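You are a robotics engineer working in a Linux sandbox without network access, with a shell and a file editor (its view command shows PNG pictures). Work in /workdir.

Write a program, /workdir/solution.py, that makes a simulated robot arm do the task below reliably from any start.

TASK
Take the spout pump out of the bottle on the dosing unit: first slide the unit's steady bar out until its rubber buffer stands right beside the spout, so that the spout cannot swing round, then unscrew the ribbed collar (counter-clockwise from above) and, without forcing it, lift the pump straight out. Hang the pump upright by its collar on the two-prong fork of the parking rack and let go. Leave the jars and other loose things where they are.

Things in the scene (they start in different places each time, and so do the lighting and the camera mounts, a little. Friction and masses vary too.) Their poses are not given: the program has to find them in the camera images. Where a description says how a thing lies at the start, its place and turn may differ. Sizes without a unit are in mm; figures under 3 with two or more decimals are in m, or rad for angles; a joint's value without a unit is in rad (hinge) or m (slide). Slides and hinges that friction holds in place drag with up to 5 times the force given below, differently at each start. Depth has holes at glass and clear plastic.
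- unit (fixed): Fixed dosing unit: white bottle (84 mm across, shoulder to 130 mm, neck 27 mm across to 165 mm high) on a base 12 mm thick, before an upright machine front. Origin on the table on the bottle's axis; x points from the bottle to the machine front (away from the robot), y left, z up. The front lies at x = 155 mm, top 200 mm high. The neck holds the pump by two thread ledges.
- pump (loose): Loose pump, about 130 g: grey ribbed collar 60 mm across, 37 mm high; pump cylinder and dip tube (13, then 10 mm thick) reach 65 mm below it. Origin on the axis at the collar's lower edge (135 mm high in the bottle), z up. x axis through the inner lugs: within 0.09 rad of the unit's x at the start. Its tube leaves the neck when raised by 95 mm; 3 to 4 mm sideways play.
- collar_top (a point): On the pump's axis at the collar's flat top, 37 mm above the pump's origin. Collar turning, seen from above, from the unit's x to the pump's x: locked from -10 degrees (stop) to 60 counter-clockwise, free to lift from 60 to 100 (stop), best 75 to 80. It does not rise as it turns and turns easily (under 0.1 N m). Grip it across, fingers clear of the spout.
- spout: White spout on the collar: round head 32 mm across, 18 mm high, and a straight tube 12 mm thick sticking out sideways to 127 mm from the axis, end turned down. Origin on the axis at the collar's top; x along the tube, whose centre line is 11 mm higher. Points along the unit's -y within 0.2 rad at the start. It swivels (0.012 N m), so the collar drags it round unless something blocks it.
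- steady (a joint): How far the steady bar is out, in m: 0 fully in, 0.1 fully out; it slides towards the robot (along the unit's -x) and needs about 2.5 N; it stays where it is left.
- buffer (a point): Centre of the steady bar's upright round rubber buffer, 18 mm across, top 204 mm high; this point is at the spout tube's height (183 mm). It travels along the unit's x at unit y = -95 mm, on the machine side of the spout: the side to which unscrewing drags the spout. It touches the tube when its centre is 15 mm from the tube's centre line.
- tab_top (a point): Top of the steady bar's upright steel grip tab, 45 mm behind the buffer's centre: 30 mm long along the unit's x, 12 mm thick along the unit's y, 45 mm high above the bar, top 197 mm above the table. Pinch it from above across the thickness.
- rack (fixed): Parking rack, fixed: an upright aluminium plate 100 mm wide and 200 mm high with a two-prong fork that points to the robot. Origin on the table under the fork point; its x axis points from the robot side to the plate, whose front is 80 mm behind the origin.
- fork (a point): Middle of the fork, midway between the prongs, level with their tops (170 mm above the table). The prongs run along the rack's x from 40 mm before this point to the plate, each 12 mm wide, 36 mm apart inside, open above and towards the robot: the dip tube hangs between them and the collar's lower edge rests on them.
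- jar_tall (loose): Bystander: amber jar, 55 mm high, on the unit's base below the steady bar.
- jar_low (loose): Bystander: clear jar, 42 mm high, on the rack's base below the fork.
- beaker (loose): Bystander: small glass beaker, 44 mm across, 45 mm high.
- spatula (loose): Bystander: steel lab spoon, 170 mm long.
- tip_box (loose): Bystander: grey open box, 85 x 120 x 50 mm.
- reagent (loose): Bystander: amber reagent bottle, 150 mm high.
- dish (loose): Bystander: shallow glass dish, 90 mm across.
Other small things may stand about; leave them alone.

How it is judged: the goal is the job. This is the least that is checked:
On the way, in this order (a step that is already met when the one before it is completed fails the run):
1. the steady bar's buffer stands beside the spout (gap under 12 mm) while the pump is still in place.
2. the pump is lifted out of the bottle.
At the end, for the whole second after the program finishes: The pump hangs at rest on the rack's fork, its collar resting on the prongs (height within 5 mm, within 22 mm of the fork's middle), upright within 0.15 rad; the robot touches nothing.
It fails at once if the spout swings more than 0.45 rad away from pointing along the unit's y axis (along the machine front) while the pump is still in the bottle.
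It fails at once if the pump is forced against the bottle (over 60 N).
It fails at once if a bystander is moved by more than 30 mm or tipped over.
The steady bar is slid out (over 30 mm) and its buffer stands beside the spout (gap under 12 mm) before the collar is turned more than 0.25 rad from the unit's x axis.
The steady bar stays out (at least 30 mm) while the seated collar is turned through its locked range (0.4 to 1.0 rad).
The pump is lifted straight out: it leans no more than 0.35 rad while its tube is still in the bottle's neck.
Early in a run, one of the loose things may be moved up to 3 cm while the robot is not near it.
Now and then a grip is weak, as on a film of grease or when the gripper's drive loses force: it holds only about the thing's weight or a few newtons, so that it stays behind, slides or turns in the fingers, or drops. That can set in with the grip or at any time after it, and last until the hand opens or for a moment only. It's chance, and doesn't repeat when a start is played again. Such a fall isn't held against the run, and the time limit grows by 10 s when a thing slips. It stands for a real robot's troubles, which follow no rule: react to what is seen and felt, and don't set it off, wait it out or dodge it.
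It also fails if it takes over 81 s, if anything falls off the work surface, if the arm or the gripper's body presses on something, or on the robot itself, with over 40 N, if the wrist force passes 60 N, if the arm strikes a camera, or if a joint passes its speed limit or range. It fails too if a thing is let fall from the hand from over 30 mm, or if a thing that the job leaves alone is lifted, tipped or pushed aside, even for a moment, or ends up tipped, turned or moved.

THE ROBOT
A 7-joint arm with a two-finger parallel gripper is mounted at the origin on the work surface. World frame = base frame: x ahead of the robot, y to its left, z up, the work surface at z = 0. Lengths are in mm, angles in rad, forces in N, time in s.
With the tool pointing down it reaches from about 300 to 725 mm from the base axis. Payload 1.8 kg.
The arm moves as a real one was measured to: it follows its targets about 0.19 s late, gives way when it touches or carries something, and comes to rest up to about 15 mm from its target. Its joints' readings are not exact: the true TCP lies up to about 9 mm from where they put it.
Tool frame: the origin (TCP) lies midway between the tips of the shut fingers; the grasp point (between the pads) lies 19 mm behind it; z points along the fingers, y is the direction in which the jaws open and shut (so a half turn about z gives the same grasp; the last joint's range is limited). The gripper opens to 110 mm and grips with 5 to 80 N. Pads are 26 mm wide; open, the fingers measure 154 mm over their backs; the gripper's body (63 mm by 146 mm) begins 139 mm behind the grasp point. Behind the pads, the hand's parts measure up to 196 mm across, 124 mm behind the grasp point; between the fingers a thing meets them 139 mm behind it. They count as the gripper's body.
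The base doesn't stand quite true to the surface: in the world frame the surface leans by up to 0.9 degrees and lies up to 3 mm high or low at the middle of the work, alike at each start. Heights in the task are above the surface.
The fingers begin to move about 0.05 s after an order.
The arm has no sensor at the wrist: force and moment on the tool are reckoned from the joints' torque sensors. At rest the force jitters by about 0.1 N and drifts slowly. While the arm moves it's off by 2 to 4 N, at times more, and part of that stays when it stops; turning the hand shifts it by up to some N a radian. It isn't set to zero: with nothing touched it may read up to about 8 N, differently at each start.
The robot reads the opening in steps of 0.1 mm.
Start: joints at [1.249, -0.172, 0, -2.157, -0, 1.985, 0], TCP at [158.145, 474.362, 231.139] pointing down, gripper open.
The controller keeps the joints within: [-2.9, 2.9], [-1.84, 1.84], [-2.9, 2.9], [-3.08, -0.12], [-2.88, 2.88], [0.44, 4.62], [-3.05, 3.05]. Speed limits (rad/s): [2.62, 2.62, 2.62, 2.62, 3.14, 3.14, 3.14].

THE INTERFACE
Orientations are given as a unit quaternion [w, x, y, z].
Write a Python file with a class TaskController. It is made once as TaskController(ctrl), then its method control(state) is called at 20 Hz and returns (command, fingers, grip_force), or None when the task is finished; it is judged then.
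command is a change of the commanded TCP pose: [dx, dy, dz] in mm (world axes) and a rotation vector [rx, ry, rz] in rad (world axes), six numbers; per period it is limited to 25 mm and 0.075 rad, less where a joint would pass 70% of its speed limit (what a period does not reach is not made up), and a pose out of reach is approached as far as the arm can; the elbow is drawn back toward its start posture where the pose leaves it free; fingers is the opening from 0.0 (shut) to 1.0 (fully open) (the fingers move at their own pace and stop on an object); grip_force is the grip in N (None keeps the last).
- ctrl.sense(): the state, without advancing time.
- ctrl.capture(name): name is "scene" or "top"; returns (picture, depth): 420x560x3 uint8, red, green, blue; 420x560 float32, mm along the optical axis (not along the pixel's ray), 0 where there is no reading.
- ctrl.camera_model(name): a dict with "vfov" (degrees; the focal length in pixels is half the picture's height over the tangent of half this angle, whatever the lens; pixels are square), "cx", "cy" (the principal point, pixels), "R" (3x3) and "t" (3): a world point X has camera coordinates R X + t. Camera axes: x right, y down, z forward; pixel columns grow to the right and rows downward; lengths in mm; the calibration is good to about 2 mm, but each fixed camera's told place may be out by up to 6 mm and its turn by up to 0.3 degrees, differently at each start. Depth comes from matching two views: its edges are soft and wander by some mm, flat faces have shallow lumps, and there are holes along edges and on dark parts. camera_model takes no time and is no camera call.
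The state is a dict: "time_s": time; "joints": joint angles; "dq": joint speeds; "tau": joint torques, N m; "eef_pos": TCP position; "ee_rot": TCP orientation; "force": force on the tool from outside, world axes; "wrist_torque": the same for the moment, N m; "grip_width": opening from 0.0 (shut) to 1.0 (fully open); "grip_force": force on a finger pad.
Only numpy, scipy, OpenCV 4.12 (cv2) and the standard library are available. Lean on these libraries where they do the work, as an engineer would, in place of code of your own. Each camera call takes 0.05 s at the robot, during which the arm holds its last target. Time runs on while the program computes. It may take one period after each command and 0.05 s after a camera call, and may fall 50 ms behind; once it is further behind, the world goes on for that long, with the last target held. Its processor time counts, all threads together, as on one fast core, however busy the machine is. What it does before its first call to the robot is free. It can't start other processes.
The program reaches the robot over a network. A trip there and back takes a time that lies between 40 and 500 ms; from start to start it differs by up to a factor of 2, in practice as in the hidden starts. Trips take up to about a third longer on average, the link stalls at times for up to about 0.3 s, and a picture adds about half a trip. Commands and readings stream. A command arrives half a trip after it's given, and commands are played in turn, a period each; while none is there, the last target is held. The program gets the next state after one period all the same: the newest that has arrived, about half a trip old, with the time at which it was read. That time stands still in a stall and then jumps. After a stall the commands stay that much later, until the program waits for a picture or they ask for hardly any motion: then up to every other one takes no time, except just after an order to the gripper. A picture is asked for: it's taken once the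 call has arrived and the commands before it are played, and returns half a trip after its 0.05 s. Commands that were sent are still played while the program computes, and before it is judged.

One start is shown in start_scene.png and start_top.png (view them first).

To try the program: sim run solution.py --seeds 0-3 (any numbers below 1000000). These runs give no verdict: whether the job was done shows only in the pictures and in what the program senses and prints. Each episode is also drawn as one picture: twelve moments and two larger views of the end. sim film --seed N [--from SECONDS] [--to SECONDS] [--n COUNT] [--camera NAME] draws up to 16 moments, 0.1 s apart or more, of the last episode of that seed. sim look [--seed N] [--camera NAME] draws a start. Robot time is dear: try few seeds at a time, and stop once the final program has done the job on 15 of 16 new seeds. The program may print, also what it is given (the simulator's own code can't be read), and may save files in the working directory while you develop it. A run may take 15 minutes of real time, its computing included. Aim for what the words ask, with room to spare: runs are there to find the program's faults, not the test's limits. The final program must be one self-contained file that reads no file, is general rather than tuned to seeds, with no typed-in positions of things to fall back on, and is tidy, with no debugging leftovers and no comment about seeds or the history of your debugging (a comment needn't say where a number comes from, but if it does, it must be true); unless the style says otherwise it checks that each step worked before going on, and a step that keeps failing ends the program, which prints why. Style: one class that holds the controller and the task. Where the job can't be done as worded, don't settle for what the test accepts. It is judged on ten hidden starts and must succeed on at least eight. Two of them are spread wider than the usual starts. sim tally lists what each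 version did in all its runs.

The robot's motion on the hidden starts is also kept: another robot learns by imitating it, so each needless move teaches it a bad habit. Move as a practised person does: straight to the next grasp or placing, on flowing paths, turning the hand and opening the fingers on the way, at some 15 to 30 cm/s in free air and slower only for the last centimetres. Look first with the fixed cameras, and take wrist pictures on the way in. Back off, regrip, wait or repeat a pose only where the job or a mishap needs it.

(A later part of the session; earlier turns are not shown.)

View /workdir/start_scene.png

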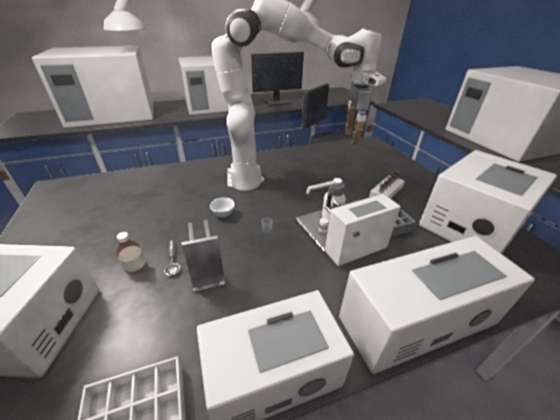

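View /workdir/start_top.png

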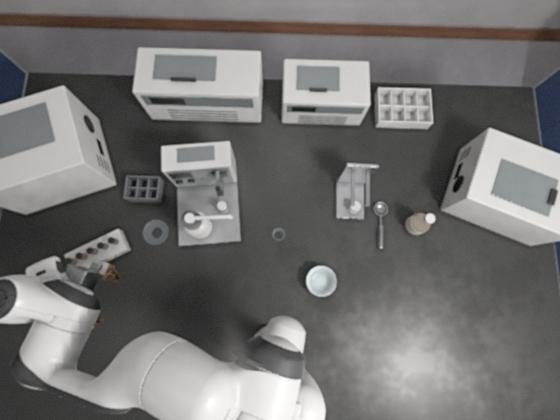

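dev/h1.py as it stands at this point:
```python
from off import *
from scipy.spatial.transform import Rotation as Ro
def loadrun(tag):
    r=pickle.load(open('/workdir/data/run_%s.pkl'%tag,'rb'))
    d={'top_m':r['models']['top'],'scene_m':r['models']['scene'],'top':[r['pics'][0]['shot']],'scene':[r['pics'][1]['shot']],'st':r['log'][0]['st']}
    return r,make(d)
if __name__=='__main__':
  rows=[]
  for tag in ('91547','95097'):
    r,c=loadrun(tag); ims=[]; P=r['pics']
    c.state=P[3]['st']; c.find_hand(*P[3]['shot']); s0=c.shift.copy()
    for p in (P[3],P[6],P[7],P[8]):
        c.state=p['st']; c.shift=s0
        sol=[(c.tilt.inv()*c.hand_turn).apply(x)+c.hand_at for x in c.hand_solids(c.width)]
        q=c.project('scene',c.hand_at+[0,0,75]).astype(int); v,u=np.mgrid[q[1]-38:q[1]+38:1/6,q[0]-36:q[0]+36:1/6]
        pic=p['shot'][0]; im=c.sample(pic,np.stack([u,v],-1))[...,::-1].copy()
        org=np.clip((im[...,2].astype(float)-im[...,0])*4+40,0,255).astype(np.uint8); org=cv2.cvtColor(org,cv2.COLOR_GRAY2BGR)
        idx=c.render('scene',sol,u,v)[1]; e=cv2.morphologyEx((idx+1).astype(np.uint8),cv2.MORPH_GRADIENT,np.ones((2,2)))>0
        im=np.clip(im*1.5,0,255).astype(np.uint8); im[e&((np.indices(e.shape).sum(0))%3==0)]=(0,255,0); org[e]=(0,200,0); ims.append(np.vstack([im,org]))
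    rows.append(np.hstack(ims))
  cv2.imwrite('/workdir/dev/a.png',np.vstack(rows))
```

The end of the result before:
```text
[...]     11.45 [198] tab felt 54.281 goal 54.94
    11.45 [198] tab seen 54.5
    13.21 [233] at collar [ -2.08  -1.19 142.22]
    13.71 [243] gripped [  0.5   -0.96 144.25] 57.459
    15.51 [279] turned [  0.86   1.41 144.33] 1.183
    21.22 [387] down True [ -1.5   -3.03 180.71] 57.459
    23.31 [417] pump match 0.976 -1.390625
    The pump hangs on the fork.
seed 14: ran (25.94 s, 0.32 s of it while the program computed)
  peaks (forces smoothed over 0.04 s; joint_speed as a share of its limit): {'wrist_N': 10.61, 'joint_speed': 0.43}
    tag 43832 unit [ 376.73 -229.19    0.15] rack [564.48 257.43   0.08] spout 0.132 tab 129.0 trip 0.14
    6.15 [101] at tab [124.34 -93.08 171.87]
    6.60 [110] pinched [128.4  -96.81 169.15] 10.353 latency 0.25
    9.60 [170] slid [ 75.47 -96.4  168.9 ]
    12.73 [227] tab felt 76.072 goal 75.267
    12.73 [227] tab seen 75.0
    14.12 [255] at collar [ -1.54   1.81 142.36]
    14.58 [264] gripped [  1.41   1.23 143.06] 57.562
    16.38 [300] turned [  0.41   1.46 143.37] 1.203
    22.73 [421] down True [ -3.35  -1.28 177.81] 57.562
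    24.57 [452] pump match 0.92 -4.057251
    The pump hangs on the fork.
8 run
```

```bash
cd /workdir; cat > dev/x_f1.py <<'E'

class TaskController(TaskController):
    n=0; m=0
    def drag(s,d,dist):
        s.n+=1
        yield from super().drag(d,dist-(16 if s.n==1 else 0))
    def unscrew(s,by_feel):
        global UNSCREW
        s.m+=1
        if s.m==1:
            y=s.collar_yaw(); s.collar_yaw=lambda:y; UNSCREW=np.radians(25)
        else: UNSCREW=np.radians(78)
        yield from super().unscrew(by_feel)
    def lift_and_carry(s):
        g=super().lift_and_carry(); k=0
        while True:
            try: c=next(g)
            except StopIteration as e: return e.value
            if s.m==2 and s.aim_at[2]>s.seat[2]+70:
                k+=1
                if k==1: s.opening=64.
                if k==5 and s.opening==64.: s.opening=0.
            yield c
E
cat > dev/x_f2.py <<'E'

class TaskController(TaskController):
    done=False
    def lift_and_carry(s):
        g=super().lift_and_carry(); k=0; frac=(int(s.tag)%7+.5)/7
        while True:
            try: c=next(g)
            except StopIteration as e: return e.value
            if not s.done and np.linalg.norm(s.hand_at[:2]-s.unit[:2])>frac*.85*np.linalg.norm(s.rack[:2]-s.unit[:2]):
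                k+=1
                if k==1: s.opening=64.; s.note('drop',frac)
                if k==5:
                    s.done=True
                    if s.opening==64.: s.opening=0.
            yield c
    def task(s):
        try: yield from super().task()
        except s.Failure as e:
            print(e)
            yield from s.move((np.array([200,420,330.]),1.2,FAST)); yield from s.look(); s.ctrl.capture('top')
E
python3 dev/mk.py dev/x_f1.py; sim run dev/run.py --seeds 2,9 | grep -v -E "printed|rack turn 0.0|hand \("; python3 dev/mk.py dev/x_f2.py; sim run dev/run.py --seeds 1,2,3,4,8,10 | grep -E "seed|tag|drop|trouble|pump|peaks"
```

```text
seed 2: ran (55.92 s, 0.36 s of it while the program computed)
  peaks (forces smoothed over 0.04 s; joint_speed as a share of its limit): {'wrist_N': 38.71, 'joint_speed': 0.4}
    tag 16855 unit [352.43 232.77  -0.16] rack [579.82 -69.68  -0.17] spout 0.032 tab 127.5 trip 0.09
    4.42 [71] at tab [124.77 -94.02 172.6 ]
    4.83 [79] pinched [123.98 -96.7  168.49] 9.939 latency 0.2
    7.58 [134] slid [ 79.4  -96.47 168.46]
    9.83 [175] tab felt 82.929 goal 65.55
    9.83 [175] tab seen 79.5
    12.13 [221] at tab [ 76.05 -91.71 170.53]
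    12.53 [229] pinched [ 76.49 -96.43 167.96] 9.939 latency 0.2
    15.28 [284] slid [ 64.03 -96.19 167.99]
    17.50 [324] tab felt 67.04 goal 65.55
    17.50 [324] tab seen 67.5
    18.85 [351] at collar [ -1.41   0.76 141.74]
    19.25 [359] gripped [ -0.13   1.36 142.06] 57.562
    20.10 [376] turned [ -0.82   2.14 142.01] 0.26
    21.25 [399] trouble 57.562 13.458 [  1.32   4.32 146.55]
    24.55 [458] pump match 0.933 2.47229
    26.20 [491] at collar [ -2.61  -1.29 144.21]
    26.60 [499] gripped [ -1.86  -0.63 144.6 ] 57.976
    31.15 [590] feel [  2.97   0.3  150.62] -2.074
    31.15 [590] turned [  2.97   0.3  150.62] 1.171
    32.30 [613] trouble 38.099 0.949 [  4.76   7.52 231.85]
    35.48 [671] pump match 0.952 0.39196777
    37.58 [713] at collar [ -1.13  -2.31 143.37]
    38.12 [724] gripped [ -0.25   1.14 143.99] 58.287
    41.17 [785] feel [ -0.2    6.64 150.02] -3.126
    41.27 [787] turned [ -0.26   6.89 150.12] 0.498
    42.08 [803] trouble 57.459 14.934 [ -0.5    4.01 150.83]
    44.71 [848] pump match 1.0 1.5604248
    46.31 [880] at collar [ -1.2   -0.64 146.14]
    46.81 [890] gripped [  0.26  -0.05 146.34] 57.769
    47.81 [910] feel [  4.46   2.68 153.38] -1.714
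    47.81 [910] turned [  4.46   2.68 153.38] -0.004
    52.81 [1004] down True [ -5.99   2.36 185.91] 57.769
    54.52 [1034] pump match 0.986 4.2534485
    The pump hangs on the fork.
seed 9: ran (61.68 s, 0.34 s of it while the program computed)
  peaks (forces smoothed over 0.04 s; joint_speed as a share of its limit): {'wrist_N': 37.95, 'joint_speed': 0.43}
    tag 620 unit [ 513.92 -197.38    0.11] rack [565.83 220.89   0.16] spout 0.008 tab 124.5 trip 0.10
    5.94 [101] at tab [124.27 -96.48 172.28]
    6.34 [109] pinched [121.81 -98.7  165.07] 10.249 latency 0.2
    9.10 [164] slid [ 77.93 -98.52 164.87]
    11.42 [206] tab felt 80.617 goal 63.261
    11.42 [206] tab seen 80.5
    13.72 [252] at tab [ 76.11 -95.53 173.41]
    14.12 [260] pinched [ 78.2  -95.85 166.37] 10.456 latency 0.2
    17.07 [319] slid [ 62.72 -95.63 166.27]
    19.29 [359] tab felt 65.014 goal 63.261
    19.29 [359] tab seen 65.0
    20.49 [383] at collar [ -2.3    1.1  142.65]
    20.86 [391] gripped [  0.26   0.35 143.28] 57.562
    21.69 [407] turned [  0.42   0.54 143.28] 0.257
    22.79 [429] trouble 57.562 12.233 [  3.02  -0.73 147.82]
    26.01 [488] pump match 0.776 -0.67144775
    27.26 [513] at collar [ -1.66   0.58 144.39]
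    27.66 [521] gripped [ -0.57  -0.55 143.05] 58.287
    31.57 [599] feel [  1.68  -2.24 149.28] -2.503
    31.57 [599] turned [  1.68  -2.24 149.28] 0.898
    32.67 [621] trouble 44.207 1.901 [  5.48  -3.34 226.59]
    35.68 [677] pump match 0.858 -1.1674194
    37.49 [713] at collar [ -0.48   0.73 145.62]
    38.03 [724] gripped [  1.26   0.39 143.53] 58.184
    42.83 [820] feel [  0.55   2.25 149.1 ] -3.463
    42.83 [820] turned [  0.55   2.25 149.1 ] 1.233
    43.58 [835] trouble 57.459 13.206 [  1.58  -0.28 150.11]
    46.78 [894] pump match 0.936 -0.2947998
    48.68 [932] at collar [ -1.8   -0.36 144.04]
    49.08 [940] gripped [ -1.58   0.35 141.3 ] 61.393
    52.44 [1007] feel [  1.73  -1.45 147.8 ] -2.818
    52.44 [1007] turned [  1.73  -1.45 147.8 ] 0.656
    58.32 [1120] down True [  0.41  -2.46 172.97] 58.908
    60.27 [1151] pump match 0.94 -1.1605225
    The pump hangs on the fork.
seed 2 drawn, picture: /workdir/pics/film_35_2.png
seed 9 drawn, picture: /workdir/pics/film_35_9.png
2 run
seed 1: ran (28.24 s, 0.46 s of it while the program computed)
  peaks (forces smoothed over 0.04 s; joint_speed as a share of its limit): {'wrist_N': 12.63, 'joint_speed': 0.43}
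    tag 91547 unit [ 395.04 -273.88    0.18] rack [565.71 308.08  -0.04] spout 0.052 tab 128.5 trip 0.10
    19.01 [355] drop 0.214
    19.51 [365] trouble 44.207 0.102 [114.66 239.38 301.4 ]
    22.94 [428] pump match 0.178 14.900635
    the pump has fallen
seed 2: ran (31.15 s, 0.34 s of it while the program computed)
  peaks (forces smoothed over 0.04 s; joint_speed as a share of its limit): {'wrist_N': 22.39, 'joint_speed': 0.31}
    tag 16855 unit [352.43 232.77  -0.16] rack [579.82 -69.68  -0.17] spout 0.032 tab 127.5 trip 0.09
    16.61 [310] drop 0.929
    the pump does not come to rest on the fork
seed 3: ran (24.62 s, 0.32 s of it while the program computed)
  peaks (forces smoothed over 0.04 s; joint_speed as a share of its limit): {'wrist_N': 6.24, 'joint_speed': 0.37}
    tag 76335 unit [ 434.51 -147.41    0.03] rack [381.18 232.1   -0.13] spout 0.052 tab 127.5 trip 0.09
    16.68 [310] drop 0.071
    17.12 [319] trouble 47.002 -0.523 [ -9.   158.19 300.35]
    19.80 [368] pump match 0.168 20.858704
    the pump has fallen
seed 4: ran (27.13 s, 0.52 s of it while the program computed)
  peaks (forces smoothed over 0.04 s; joint_speed as a share of its limit): {'wrist_N': 8.13, 'joint_speed': 0.49}
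    tag 43825 unit [397.76 289.12  -0.17] rack [ 557.84 -232.1    -0.13] spout 0.040 tab 124.5 trip 0.15
    18.35 [330] drop 0.786
    18.85 [340] trouble 47.002 1.742 [ 230.02 -458.14  301.98]
    23.45 [426] pump match 0.115 12.748657
    the pump has fallen
seed 8: ran (38.75 s, 0.24 s of it while the program computed)
  peaks (forces smoothed over 0.04 s; joint_speed as a share of its limit): {'wrist_N': 12.2, 'joint_speed': 0.35}
    tag 40689 unit [420.08 208.94   0.11] rack [ 523.42 -127.1    -0.06] spout -0.140 tab 126.5 trip 0.14
    18.50 [340] drop 0.786
    the pump does not come to rest on the fork
seed 10: ran (24.52 s, 0.59 s of it while the program computed)
  peaks (forces smoothed over 0.04 s; joint_speed as a share of its limit): {'wrist_N': 6.09, 'joint_speed': 0.43}
    tag 48812 unit [461.2  263.04  -0.14] rack [561.62 -97.13   0.14] spout 0.064 tab 124.5 trip 0.13
    16.58 [297] drop 0.214
    17.18 [309] trouble 34.993 -0.164 [  91.62 -229.74  299.72]
    20.68 [372] pump match 0.128 20.788452
    the pump has fallen
seed 1 drawn, picture: /workdir/pics/film_41_1.png
seed 2 drawn, picture: /workdir/pics/film_41_2.png
seed 3 drawn, picture: /workdir/pics/film_41_3.png
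seed 4 drawn, picture: /workdir/pics/film_41_4.png
seed 8 drawn, picture: /workdir/pics/film_41_8.png
seed 10 drawn, picture: /workdir/pics/film_41_10.png
```

```bash
cd /workdir; cat > dev/d1.py <<'E'
from h1 import *
rows=[]
for tag in sys.argv[1:]:
    r,c=loadrun(tag); R=[]
    for p,(x0,y0) in ((r['pics'][-1],(130,90)),(r['pics'][-2],(130,140))):
        pic,dep=p['shot']; W=cloud(dep,c.cams[p['name']])
        R.append(cv2.resize(pic[y0:y0+190,x0:x0+300,::-1],None,fx=2,fy=2,interpolation=cv2.INTER_CUBIC))
        if p['name']=='top': R.append(cv2.resize(zcol(W[...,2],dep,-10,120)[y0:y0+190,x0:x0+300],None,fx=2,fy=2,interpolation=0))
    rows.append(np.hstack(R))
cv2.imwrite('/workdir/dev/b.png',np.vstack(rows))
E
python3 dev/d1.py 91547 16855 76335 43825 40689 48812; mkdir -p data/drop; for t in 91547 16855 76335 43825 40689 48812; do cp data/run_$t.pkl data/run_d$t.pkl; done
cat > dev/s3.py <<'E'
from h1 import *
r,c=loadrun('620'); L=r['log']; sent=np.cumsum([l['cmd'][:3] for l in L],0)+L[0]['st']['eef_pos']
for a,b in ((391,450),(521,625),(724,850)):
    p0=L[a]['st']['eef_pos']; y0=L[a]['yaw']
    for i in range(a,b,3):
        l=L[i]; q=l['st']['ee_rot']; y=(2*np.arctan2(q[2],q[1])-y0+np.pi)%(2*np.pi)-np.pi
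        print(i,'%.1f'%(l['aim']-p0)[2],(l['st']['eef_pos']-p0).round(1),(l['st']['force']-L[a]['st']['force']).round(1),'yaw %.2f %.2f tz %.2f w %.1f'%(l['yaw']-y0,y,l['st']['wrist_torque'][2],l['st']['grip_width']*110))
    print()
E
python3 dev/s3.py
```

View /workdir/dev/b.png

```text
391 0.0 [0. 0. 0.] [0. 0. 0.] yaw 0.00 -0.00 tz 0.14 w 57.6
394 0.0 [-0. -0. -0.] [ 0.1 -0.2  0.2] yaw 0.07 -0.00 tz 0.13 w 57.6
397 0.0 [-0. -0. -0.] [-0.  -0.3  0.2] yaw 0.20 -0.00 tz 0.13 w 57.6
400 0.0 [0. 0. 0.] [-0.3 -0.5  0.6] yaw 0.34 0.01 tz 0.09 w 57.6
403 0.0 [ 0.1  0.1 -0. ] [-0.3  0.5 -0.4] yaw 0.43 0.08 tz 0.00 w 57.6
406 0.0 [0.1 0.2 0. ] [-1.1  1.2 -0.1] yaw 0.44 0.20 tz -0.08 w 57.6
409 1.1 [ 0.1  0.2 -0. ] [-0.1  2.3  1.3] yaw 0.44 0.35 tz -0.11 w 57.6
412 6.1 [0.2 0.3 0. ] [-1.   2.4  0.6] yaw 0.44 0.42 tz -0.20 w 57.6
415 12.1 [ 0.2  0.3 -0. ] [-0.6  1.9  1.4] yaw 0.44 0.44 tz -0.12 w 57.6
418 18.1 [0.2 0.4 0.1] [-0.5  1.9 -0.2] yaw 0.44 0.45 tz -0.14 w 57.6
421 26.0 [0.4 0.3 0.3] [-0.3  1.7 -2.8] yaw 0.44 0.45 tz -0.15 w 57.6
424 42.9 [ 2.  -0.5  2.8] [ 1.   1.1 -2.8] yaw 0.44 0.45 tz -0.02 w 57.6
427 66.4 [ 2.8 -0.8  4.4] [ 1.6  0.6 -8.8] yaw 0.44 0.45 tz -0.03 w 57.6
430 73.9 [ 2.8 -0.7  4.9] [  4.   -1.1 -17.7] yaw 0.44 0.45 tz -0.06 w 57.6
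433 67.6 [ 2.7 -0.7  5.7] [  7.5  -1.8 -31.8] yaw 0.44 0.45 tz -0.22 w 57.6
436 56.0 [ 2.5 -0.7  6.6] [  9.3  -1.7 -38.8] yaw 0.44 0.45 tz -0.25 w 57.7
439 44.0 [ 2.4 -0.8  6.4] [  7.9  -0.6 -34.8] yaw 0.44 0.45 tz -0.23 w 57.7
442 32.0 [ 2.4 -0.8  6.3] [  7.4   0.3 -31.7] yaw 0.44 0.45 tz -0.18 w 57.7
445 20.0 [ 2.1 -0.7  6. ] [  7.1  -0.2 -24.4] yaw 0.44 0.45 tz -0.11 w 57.7
448 8.2 [ 1.6 -0.6  5.6] [  4.7   0.7 -16. ] yaw 0.44 0.44 tz -0.11 w 57.7

521 0.0 [0. 0. 0.] [0. 0. 0.] yaw 0.00 0.01 tz 0.06 w 58.3
524 2.4 [-0.  0. -0.] [0.1 0.1 0. ] yaw 0.00 0.01 tz 0.06 w 58.3
527 8.1 [-0. -0. -0.] [ 0.3  0.2 -0.2] yaw 0.00 0.01 tz 0.06 w 58.3
530 13.8 [-0.  -0.1 -0. ] [-0.4  0.1 -0.3] yaw 0.00 0.00 tz 0.05 w 58.3
533 16.0 [-0.  -0.2  0.1] [-0.1 -0.3 -1.6] yaw 0.00 0.00 tz 0.07 w 58.3
536 16.0 [ 0.6 -1.1  2.1] [ 0.1  0.1 -1. ] yaw 0.00 -0.00 tz 0.05 w 58.3
539 16.0 [ 1.6 -1.5  4.2] [ 0.4 -0.1 -6.1] yaw 0.00 -0.00 tz 0.06 w 58.3
542 16.0 [ 1.6 -1.5  4.2] [ 0.4 -0.  -5.7] yaw 0.00 -0.00 tz 0.05 w 58.3
545 16.0 [ 1.6 -1.5  4.3] [ 0.3 -0.1 -5.4] yaw 0.00 -0.00 tz 0.04 w 58.3
548 16.0 [ 1.6 -1.5  4.2] [ 0.3 -0.2 -5.6] yaw 0.01 -0.00 tz 0.06 w 58.3
551 16.0 [ 1.6 -1.5  4.2] [ 0.4 -0.2 -5.5] yaw 0.05 -0.00 tz 0.06 w 58.3
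554 16.0 [ 1.6 -1.5  4.3] [ 0.  -0.4 -5.6] yaw 0.11 -0.00 tz 0.04 w 58.3
557 16.0 [ 1.7 -1.4  4.3] [-0.3 -0.6 -5.9] yaw 0.18 0.01 tz 0.01 w 58.3
560 16.0 [ 1.7 -1.2  4.3] [ 1.  -2.9 -4.9] yaw 0.24 0.07 tz 0.26 w 58.3
563 16.0 [ 1.7 -1.2  4.3] [-0.2 -0.7 -5. ] yaw 0.30 0.13 tz -0.02 w 58.3
566 16.0 [ 1.7 -1.2  4.2] [-0.1 -1.7 -5.9] yaw 0.36 0.20 tz -0.01 w 58.3
569 16.0 [ 1.7 -1.2  4.2] [ 1.3 -0.5 -6.8] yaw 0.43 0.27 tz -0.07 w 58.3
572 16.0 [ 1.7 -1.2  4.2] [ 1.  -0.3 -6.1] yaw 0.49 0.33 tz -0.13 w 58.3
575 16.0 [ 1.7 -1.2  4.3] [ 1.1  0.3 -7.3] yaw 0.55 0.39 tz -0.19 w 58.3
578 16.0 [ 1.7 -1.2  4.2] [ 1.1 -0.8 -7.2] yaw 0.61 0.45 tz -0.14 w 58.3
581 16.0 [ 1.7 -1.2  4.2] [ 1.3 -0.1 -6.6] yaw 0.68 0.52 tz -0.20 w 58.3
584 16.0 [ 1.7 -1.2  4.3] [ 1.8  0.2 -6.6] yaw 0.74 0.58 tz -0.16 w 58.3
587 16.0 [ 1.7 -1.2  4.2] [ 1.8  1.  -6.6] yaw 0.80 0.65 tz -0.20 w 58.3
590 16.0 [ 1.7 -1.2  4.3] [ 1.   0.2 -6. ] yaw 0.86 0.71 tz -0.19 w 58.3
593 16.0 [ 1.7 -1.2  4.2] [ 0.2  1.8 -4.5] yaw 0.93 0.78 tz -0.24 w 58.3
596 16.0 [ 1.9 -1.3  4.9] [-1.3  1.8 -2.2] yaw 0.99 0.84 tz -0.32 w 58.3
599 16.0 [ 2.3 -1.5  6.3] [-0.9  0.7 -2.5] yaw 1.03 0.91 tz -0.24 w 58.3
602 18.4 [ 2.5 -1.5  6.8] [-0.8  2.5 -3.2] yaw 1.03 0.97 tz -0.27 w 58.3
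605 25.2 [ 2.5 -1.6  6.8] [-1.2  1.6 -3.8] yaw 1.03 1.02 tz -0.28 w 58.3
608 42.5 [ 2.6 -1.6  7. ] [-0.4  2.1 -4.7] yaw 1.03 1.03 tz -0.20 w 58.3
611 66.3 [ 2.5 -1.5 10.2] [-0.2  2.7 -5. ] yaw 1.03 1.04 tz -0.19 w 58.3
614 90.3 [ 2.4 -1.4 22.2] [-0.2  2.1 -3.9] yaw 1.03 1.04 tz -0.21 w 58.3
617 114.3 [ 4.2 -2.  45.3] [ 0.3  1.7 -3.3] yaw 1.03 1.04 tz -0.19 w 62.9
620 137.4 [ 5.3 -2.5 74.3] [-0.8  1.7 -1.2] yaw 1.03 1.04 tz -0.30 w 59.2
623 135.6 [ 3.9 -2.6 99.7] [ 1.7  1.1 -1.8] yaw 1.03 1.04 tz -0.04 w 11.1

724 0.0 [0. 0. 0.] [0. 0. 0.] yaw 0.00 -0.01 tz 0.13 w 58.2
727 2.4 [0. 0. 0.] [0.1 0.1 0.1] yaw 0.00 -0.01 tz 0.13 w 58.2
730 8.1 [0. 0. 0.] [-0.1  0.1  0. ] yaw 0.00 -0.01 tz 0.14 w 58.2
733 13.8 [0. 0. 0.] [ 0.  -0.3 -0. ] yaw 0.00 -0.01 tz 0.15 w 58.2
736 16.0 [0.  0.1 0. ] [ 0.  -0.4  0. ] yaw 0.00 -0.01 tz 0.14 w 58.2
739 16.0 [0.3 0.5 0.3] [ 0.  -0.5 -1.7] yaw 0.00 -0.01 tz 0.19 w 58.2
742 16.0 [1.5 0.8 2.7] [-0.3  0.9 -2.2] yaw 0.00 -0.01 tz 0.08 w 58.2
745 16.0 [2.3 0.9 4.5] [-0.   0.9 -6. ] yaw 0.00 -0.01 tz 0.08 w 58.2
748 16.0 [2.3 0.9 4.5] [ 0.   0.6 -5.9] yaw 0.00 -0.01 tz 0.07 w 58.2
751 16.0 [2.3 0.9 4.5] [ 0.2  0.6 -5.8] yaw 0.01 -0.01 tz 0.08 w 58.2
754 16.0 [2.3 0.9 4.5] [ 0.2  0.6 -5.7] yaw 0.05 -0.01 tz 0.07 w 58.2
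757 16.0 [2.3 0.9 4.5] [ 0.2  0.3 -5.8] yaw 0.11 -0.01 tz 0.09 w 58.2
760 16.0 [2.3 0.9 4.5] [ 0.9 -0.3 -6.2] yaw 0.18 0.00 tz 0.03 w 58.2
763 16.0 [2.3 0.9 4.5] [ 0.1 -0.4 -5.4] yaw 0.24 0.04 tz 0.04 w 58.2
766 16.0 [2.3 0.9 4.5] [-1.  -1.4 -3.4] yaw 0.30 0.11 tz 0.15 w 58.2
769 16.0 [2.4 0.9 4.8] [-1.3  0.7 -2.2] yaw 0.36 0.17 tz 0.02 w 58.2
772 16.0 [2.8 0.8 5.9] [-2.3  1.3 -1.3] yaw 0.43 0.24 tz 0.09 w 58.2
775 16.0 [3.  1.6 5.9] [-1.3  3.5 -1.6] yaw 0.49 0.30 tz -0.04 w 58.2
778 16.0 [3.  1.9 5.9] [-1.8  1.6 -2.7] yaw 0.55 0.37 tz 0.07 w 58.2
781 16.0 [2.9 2.  5.9] [-2.2  2.1 -3. ] yaw 0.61 0.44 tz -0.02 w 58.2
784 16.0 [2.9 2.  5.8] [-3.1  1.5 -1.3] yaw 0.68 0.50 tz -0.05 w 58.2
787 16.0 [2.7 2.1 5.8] [-1.3  1.9 -0.9] yaw 0.74 0.56 tz 0.02 w 58.2
790 16.0 [2.3 2.2 5.7] [-3.2  2.1 -2.9] yaw 0.80 0.63 tz -0.15 w 58.2
793 16.0 [2.1 2.3 5.6] [-3.2  3.  -2. ] yaw 0.86 0.69 tz -0.20 w 58.2
796 16.0 [1.9 2.4 5.6] [-3.   2.9 -2.1] yaw 0.93 0.76 tz -0.18 w 58.2
799 16.0 [1.7 2.1 5.5] [-3.9  2.1 -2.1] yaw 0.99 0.82 tz -0.26 w 58.2
802 16.0 [1.  1.5 5.5] [-3.5  1.7 -0.3] yaw 1.05 0.88 tz -0.55 w 58.2
805 16.0 [0.8 1.5 5.4] [-4.   2.6 -1.1] yaw 1.11 0.93 tz -1.19 w 58.2
808 16.0 [0.5 1.7 5.4] [-2.6  4.7  0. ] yaw 1.18 0.98 tz -1.24 w 58.3
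811 16.0 [0.2 1.8 5.5] [-2.6  4.5 -1.7] yaw 1.24 1.04 tz -1.21 w 58.2
814 16.0 [-0.2  1.9  5.5] [-3.1  4.  -0.6] yaw 1.30 1.10 tz -1.20 w 58.1
817 16.0 [-0.6  2.1  5.5] [-3.2  4.1 -1.2] yaw 1.35 1.16 tz -1.23 w 57.8
820 16.0 [-1.   1.7  5.6] [-0.3  2.3 -3.5] yaw 1.35 1.22 tz -1.26 w 57.7
823 18.4 [-0.5  0.4  6. ] [ 3.   0.7 -5.4] yaw 1.35 1.28 tz -1.24 w 57.5
826 25.2 [ 0.1 -0.6  6.2] [ 3.1  1.7 -6.5] yaw 1.35 1.33 tz -1.23 w 57.5
829 42.6 [ 0.1 -0.6  6.2] [ 1.7  2.5 -6.4] yaw 1.35 1.34 tz -1.40 w 57.5
832 66.4 [ 0.2 -0.6  6.3] [ 1.6  2.  -8.2] yaw 1.35 1.34 tz -1.38 w 57.5
835 82.4 [ 0.3 -0.7  6.6] [  1.8   2.  -13.2] yaw 1.35 1.35 tz -1.33 w 57.5
838 78.6 [-0.3 -0.1  8.9] [  2.4   0.7 -17.8] yaw 1.35 1.35 tz -1.12 w 57.5
841 68.0 [-0.4  1.7 31.5] [-0.9  4.  -3.8] yaw 1.35 1.38 tz -0.22 w 57.5
844 56.0 [ 0.1  1.9 66.7] [-1.1  1.9 -0.6] yaw 1.35 1.39 tz -0.10 w 57.5
847 44.0 [-0.8  2.1 77.5] [-2.7  2.  -1.3] yaw 1.35 1.39 tz -0.18 w 57.5
```

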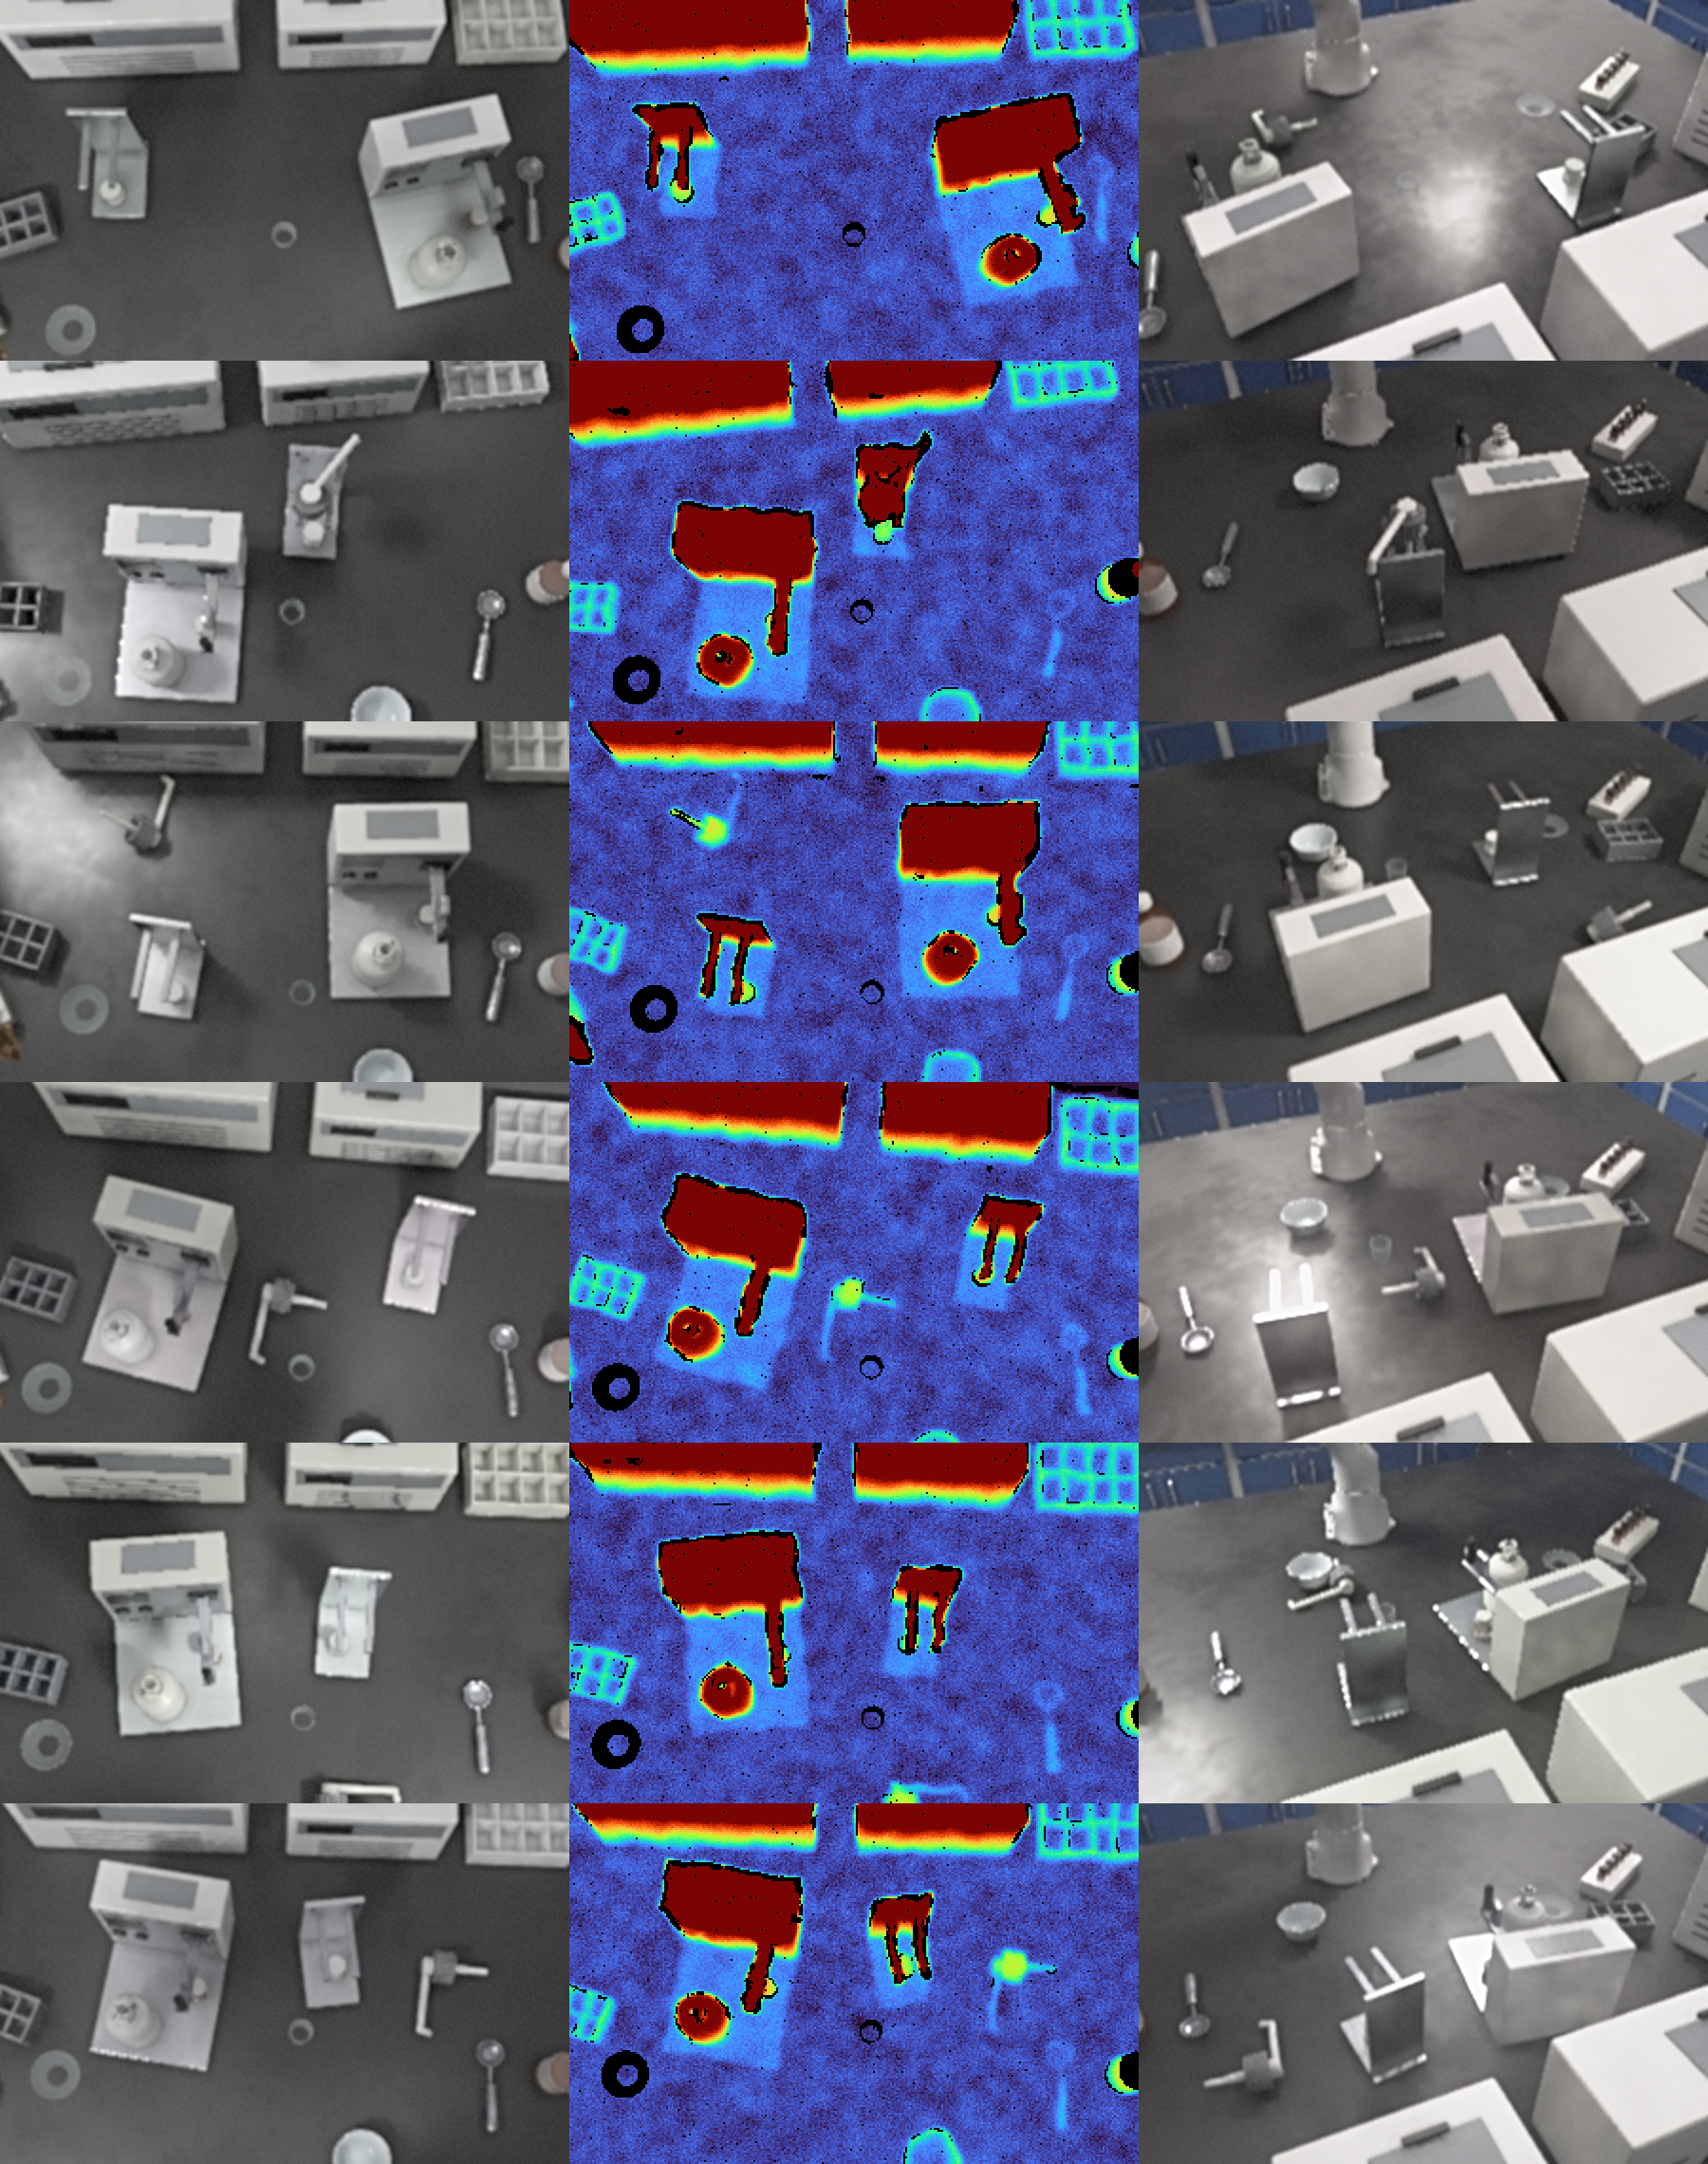

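```bash
cd /workdir; cat > dev/w.py <<'E'
import pickle,glob,numpy as np,sys,os
for f in sorted(glob.glob('/workdir/data/run_[0-9]*.pkl'),key=os.path.getmtime)[-int(sys.argv[1]):]:
    L=pickle.load(open(f,'rb'))['log']; op=np.array([l['op'] for l in L]); g=np.array([l['st']['grip_force']/l['grip'] for l in L]); w=np.array([l['st']['grip_width']*110 for l in L])
    e=np.flatnonzero(np.diff(np.r_[0,op==0,0])); out=[]
    for a,b in zip(e[::2],e[1::2]):
        a+=12
        if b>a: out.append('[%d-%d g %.2f..%.2f w %.1f..%.1f]'%(a,b,g[a:b].min(),g[a:b].max(),w[a:b].min(),w[a:b].max()))
    print(f[-10:],*out)
E
python3 dev/w.py 30; sim tally
```

```text
_52775.pkl [97-126 g 1.00..1.00 w 9.8..9.8] [203-366 g 1.00..1.00 w 57.8..57.9]
_95097.pkl [108-142 g 1.00..1.01 w 10.2..10.5] [233-378 g 1.00..1.00 w 57.8..57.8]
_54728.pkl [91-125 g 1.00..1.00 w 10.1..10.4] [209-363 g 1.00..1.00 w 57.8..57.8]
_16430.pkl [106-165 g 1.00..1.00 w 10.2..10.4] [246-376 g 1.00..1.00 w 57.5..57.6]
_93225.pkl [109-162 g 1.00..1.00 w 10.0..10.0] [240-388 g 1.00..1.00 w 57.5..57.5]
_65605.pkl [83-142 g 1.00..1.00 w 9.9..10.1] [216-377 g 1.00..1.00 w 57.7..57.7]
_43832.pkl [113-170 g 1.00..1.00 w 10.4..10.5] [267-424 g 1.00..1.00 w 57.6..57.6]
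_88317.pkl [110-159 g 1.00..1.00 w 10.0..10.2] [245-390 g 1.00..1.00 w 57.5..57.5]
un_620.pkl [113-164 g 1.00..1.00 w 10.1..10.2] [264-319 g 1.00..1.00 w 10.4..10.6] [395-461 g 0.98..1.00 w 57.6..57.7] [525-612 g 1.00..1.00 w 58.3..58.3] [628-659 g 0.00..0.46 w 0.4..0.4] [725-869 g 1.00..1.00 w 57.5..58.3] [944-1123 g 1.00..1.04 w 58.9..61.4]
_76335.pkl [109-161 g 1.00..1.00 w 10.1..10.1] [237-310 g 1.00..1.00 w 57.5..57.5]
_91547.pkl [117-177 g 1.00..1.00 w 10.0..10.2] [274-355 g 1.00..1.00 w 57.5..57.6]
_16855.pkl [83-139 g 1.00..1.00 w 9.9..10.0] [218-310 g 1.00..1.00 w 57.5..57.5] [326-542 g 0.00..1.13 w 0.4..0.4]
_43825.pkl [87-155 g 1.00..1.01 w 9.9..10.4] [230-330 g 0.46..1.06 w 57.1..58.0]
_48812.pkl [89-133 g 1.00..1.00 w 10.0..10.1] [216-297 g 1.00..1.00 w 57.5..57.5]
_40689.pkl [89-149 g 1.00..1.01 w 10.0..10.4] [241-340 g 1.00..1.00 w 57.8..57.8] [356-681 g 0.00..0.00 w 0.4..0.4]
version 1, dev/cap.py: 12 runs, on seeds 0-11; peak wrist force 0 N, highest fall 0 mm, largest shift of a thing to be left alone 0 mm
version 2, dev/exp1.py: 2 runs, on seeds 0-1; peak wrist force 1 N, highest fall 0 mm, largest shift of a thing to be left alone 0 mm
version 3, dev/run.py: 2 runs, on seeds 0-1; peak wrist force 14 N, highest fall 0 mm, largest shift of a thing to be left alone 0 mm
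version 4, dev/run.py: 3 runs, on seeds 1-2,5; peak wrist force 8 N, highest fall 0 mm, largest shift of a thing to be left alone 0 mm
version 5, dev/run.py: 6 runs, on seeds 1-6; peak wrist force 13 N, highest fall 0 mm, largest shift of a thing to be left alone 0 mm
version 6, dev/run.py: 8 runs, on seeds 7-14; peak wrist force 12 N, highest fall 0 mm, largest shift of a thing to be left alone 0 mm
version 7, dev/run.py: 2 runs, on seeds 2,9; peak wrist force 39 N, highest fall 18 mm, largest shift of a thing to be left alone 0 mm
version 8, dev/run.py: 6 runs, on seeds 1-4,8,10; peak wrist force 22 N, highest fall 182 mm, largest shift of a thing to be left alone 47 mm
The program as it stands hasn't run.
```

```bash
cd /workdir; python3 - <<'E'
import pickle,numpy as np
L=pickle.load(open('/workdir/data/run_d43825.pkl','rb'))['log']
for i in range(225,345):
    l=L[i]; g=l['st']['grip_force']
    if abs(g-20)>.1 or i%15==0: print(i,l['op'],'%.2f %.1f'%(g,l['st']['grip_width']*110),l['st']['eef_pos'].round(0),l['st']['force'].round(1))
E
```

```text
225 0.0 19.80 57.5 [403. 288. 147.] [-4.8  0.4 -0.2]
229 0.0 15.41 57.5 [403. 288. 147.] [-4.4  0.8 -0. ]
230 0.0 9.67 57.9 [404. 288. 147.] [-4.6  0.9  0.2]
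231 0.0 9.33 58.0 [404. 288. 147.] [-4.6  0.9  0.2]
232 0.0 9.23 58.0 [404. 288. 147.] [-4.6  1.1  0. ]
233 0.0 9.21 58.0 [404. 288. 147.] [-4.7  0.8  0.2]
234 0.0 9.21 58.0 [403. 288. 147.] [-4.6  0.6  0.4]
235 0.0 9.21 58.0 [403. 288. 146.] [-4.4  1.   0.9]
236 0.0 9.21 58.0 [403. 288. 146.] [-4.2  2.1  1. ]
237 0.0 9.21 58.0 [403. 288. 146.] [-4.5  1.2 -0. ]
238 0.0 9.21 58.0 [403. 288. 146.] [-3.5  0.4  0.2]
239 0.0 9.21 58.0 [403. 288. 146.] [-4.1  0.6 -0.1]
240 0.0 9.21 58.0 [403. 288. 146.] [-3.7  0.3  0.4]
241 0.0 9.21 58.0 [403. 288. 146.] [-4.7  0.5 -0.1]
242 0.0 9.21 58.0 [403. 288. 146.] [-3.5 -0.5  0.3]
243 0.0 9.21 58.0 [403. 288. 146.] [-2.6 -0.2  0.9]
244 0.0 9.21 58.0 [403. 288. 146.] [-4.1 -0.9  1.1]
245 0.0 9.21 58.0 [403. 289. 146.] [-4.1 -1.1  0.6]
246 0.0 9.21 58.0 [403. 289. 146.] [-4.2 -0.7  0.6]
247 0.0 9.21 58.0 [402. 289. 146.] [-3.5 -0.7 -0. ]
248 0.0 9.21 58.0 [402. 289. 146.] [-3.2 -0.3 -0.9]
249 0.0 9.21 58.0 [402. 289. 146.] [-3.8 -1.7 -0.7]
250 0.0 9.21 58.0 [402. 289. 146.] [-3.8 -1.4  0.4]
251 0.0 9.21 58.0 [402. 289. 146.] [-3.2 -0.8 -0.4]
252 0.0 9.21 58.0 [402. 289. 146.] [-2.1 -1.5 -0.1]
253 0.0 9.21 58.0 [402. 289. 146.] [-2.7 -0.6  0.2]
254 0.0 9.21 58.0 [402. 289. 146.] [-2.9 -2.2  0.3]
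255 0.0 9.21 58.0 [403. 289. 146.] [-2.5 -2.7  0.7]
256 0.0 9.21 58.0 [403. 289. 146.] [-2.8 -1.5  0.3]
257 0.0 9.21 58.0 [403. 289. 146.] [-2.7 -1.9 -0. ]
258 0.0 9.21 58.0 [402. 289. 146.] [-2.6 -3.2 -0.8]
259 0.0 9.21 58.0 [402. 289. 146.] [-2.1 -2.9 -0. ]
260 0.0 9.21 58.0 [402. 289. 146.] [-2.4 -2.  -0.3]
261 0.0 9.21 58.0 [402. 289. 145.] [-1.7 -2.5 -0.5]
262 0.0 9.21 58.0 [402. 289. 145.] [-1.  -3.8 -1.5]
263 0.0 9.21 58.0 [402. 289. 145.] [-1.9 -3.1 -0.7]
264 0.0 9.21 58.0 [402. 289. 145.] [-1.2 -4.  -0.4]
265 0.0 9.21 58.0 [402. 289. 145.] [-1.  -3.9 -0.6]
266 0.0 9.21 58.0 [402. 289. 145.] [-0.3 -3.6 -0.7]
267 0.0 9.21 58.0 [402. 289. 145.] [-0.6 -3.  -0.2]
268 0.0 9.21 58.0 [402. 289. 145.] [-0.6 -2.8 -1.3]
269 0.0 9.21 58.0 [402. 289. 145.] [-0.5 -2.8 -1.3]
270 0.0 9.21 58.0 [402. 289. 145.] [-0.7 -3.  -0.6]
271 0.0 9.21 58.0 [402. 289. 145.] [-0.9 -2.7 -0.3]
272 0.0 9.21 58.0 [402. 290. 145.] [-0.7 -2.3 -0.3]
273 0.0 9.21 58.0 [402. 290. 145.] [-0.7 -2.7 -0.5]
274 0.0 9.21 58.0 [402. 290. 145.] [-0.4 -2.8 -0.6]
275 0.0 9.21 58.0 [402. 290. 145.] [-0.6 -2.5 -1.1]
276 0.0 9.21 58.0 [402. 290. 146.] [-0.5 -2.5 -1.1]
277 0.0 9.21 58.0 [402. 290. 146.] [-1.4 -2.4 -1.3]
278 0.0 9.21 58.0 [403. 290. 147.] [-1.2 -1.9 -1.7]
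279 0.0 9.21 57.9 [403. 291. 148.] [-1.7 -2.3 -0.8]
280 0.0 21.20 57.1 [403. 291. 149.] [-2.5 -2.4 -1.9]
285 0.0 20.00 57.1 [404. 293. 159.] [-1.  -2.3 -4.8]
300 0.0 20.00 57.1 [400. 288. 272.] [-1.7 -1.4 -3.1]
315 0.0 20.00 57.1 [458. 131. 302.] [-1.1 -0.8 -1.5]
330 64.0 20.00 57.1 [497. -75. 309.] [-0.5 -2.  -2.5]
335 0.0 2.51 58.7 [ 523. -139.  309.] [-1.4 -1.2 -3. ]
336 0.0 0.00 61.8 [ 529. -149.  308.] [-1.7 -0.3 -0.9]
337 0.0 0.00 63.4 [ 536. -163.  308.] [-2.3 -0.4 -1.4]
338 0.0 0.00 63.8 [ 542. -178.  308.] [-1.9 -0.7  0.7]
339 0.0 0.00 62.3 [ 546. -188.  307.] [-1.9  0.  -0.6]
340 90.0 0.00 47.0 [ 552. -202.  307.] [-1.  -2.2 -1.8]
341 90.0 0.00 31.8 [ 556. -212.  306.] [-0.2 -4.   1. ]
342 90.0 0.00 13.1 [ 560. -222.  303.] [-0.9 -3.2  0.2]
343 90.0 0.00 4.6 [ 563. -231.  300.] [-1.1 -2.7  0. ]
344 90.0 0.00 1.3 [ 566. -238.  295.] [-0.8 -3.   0.2]
```

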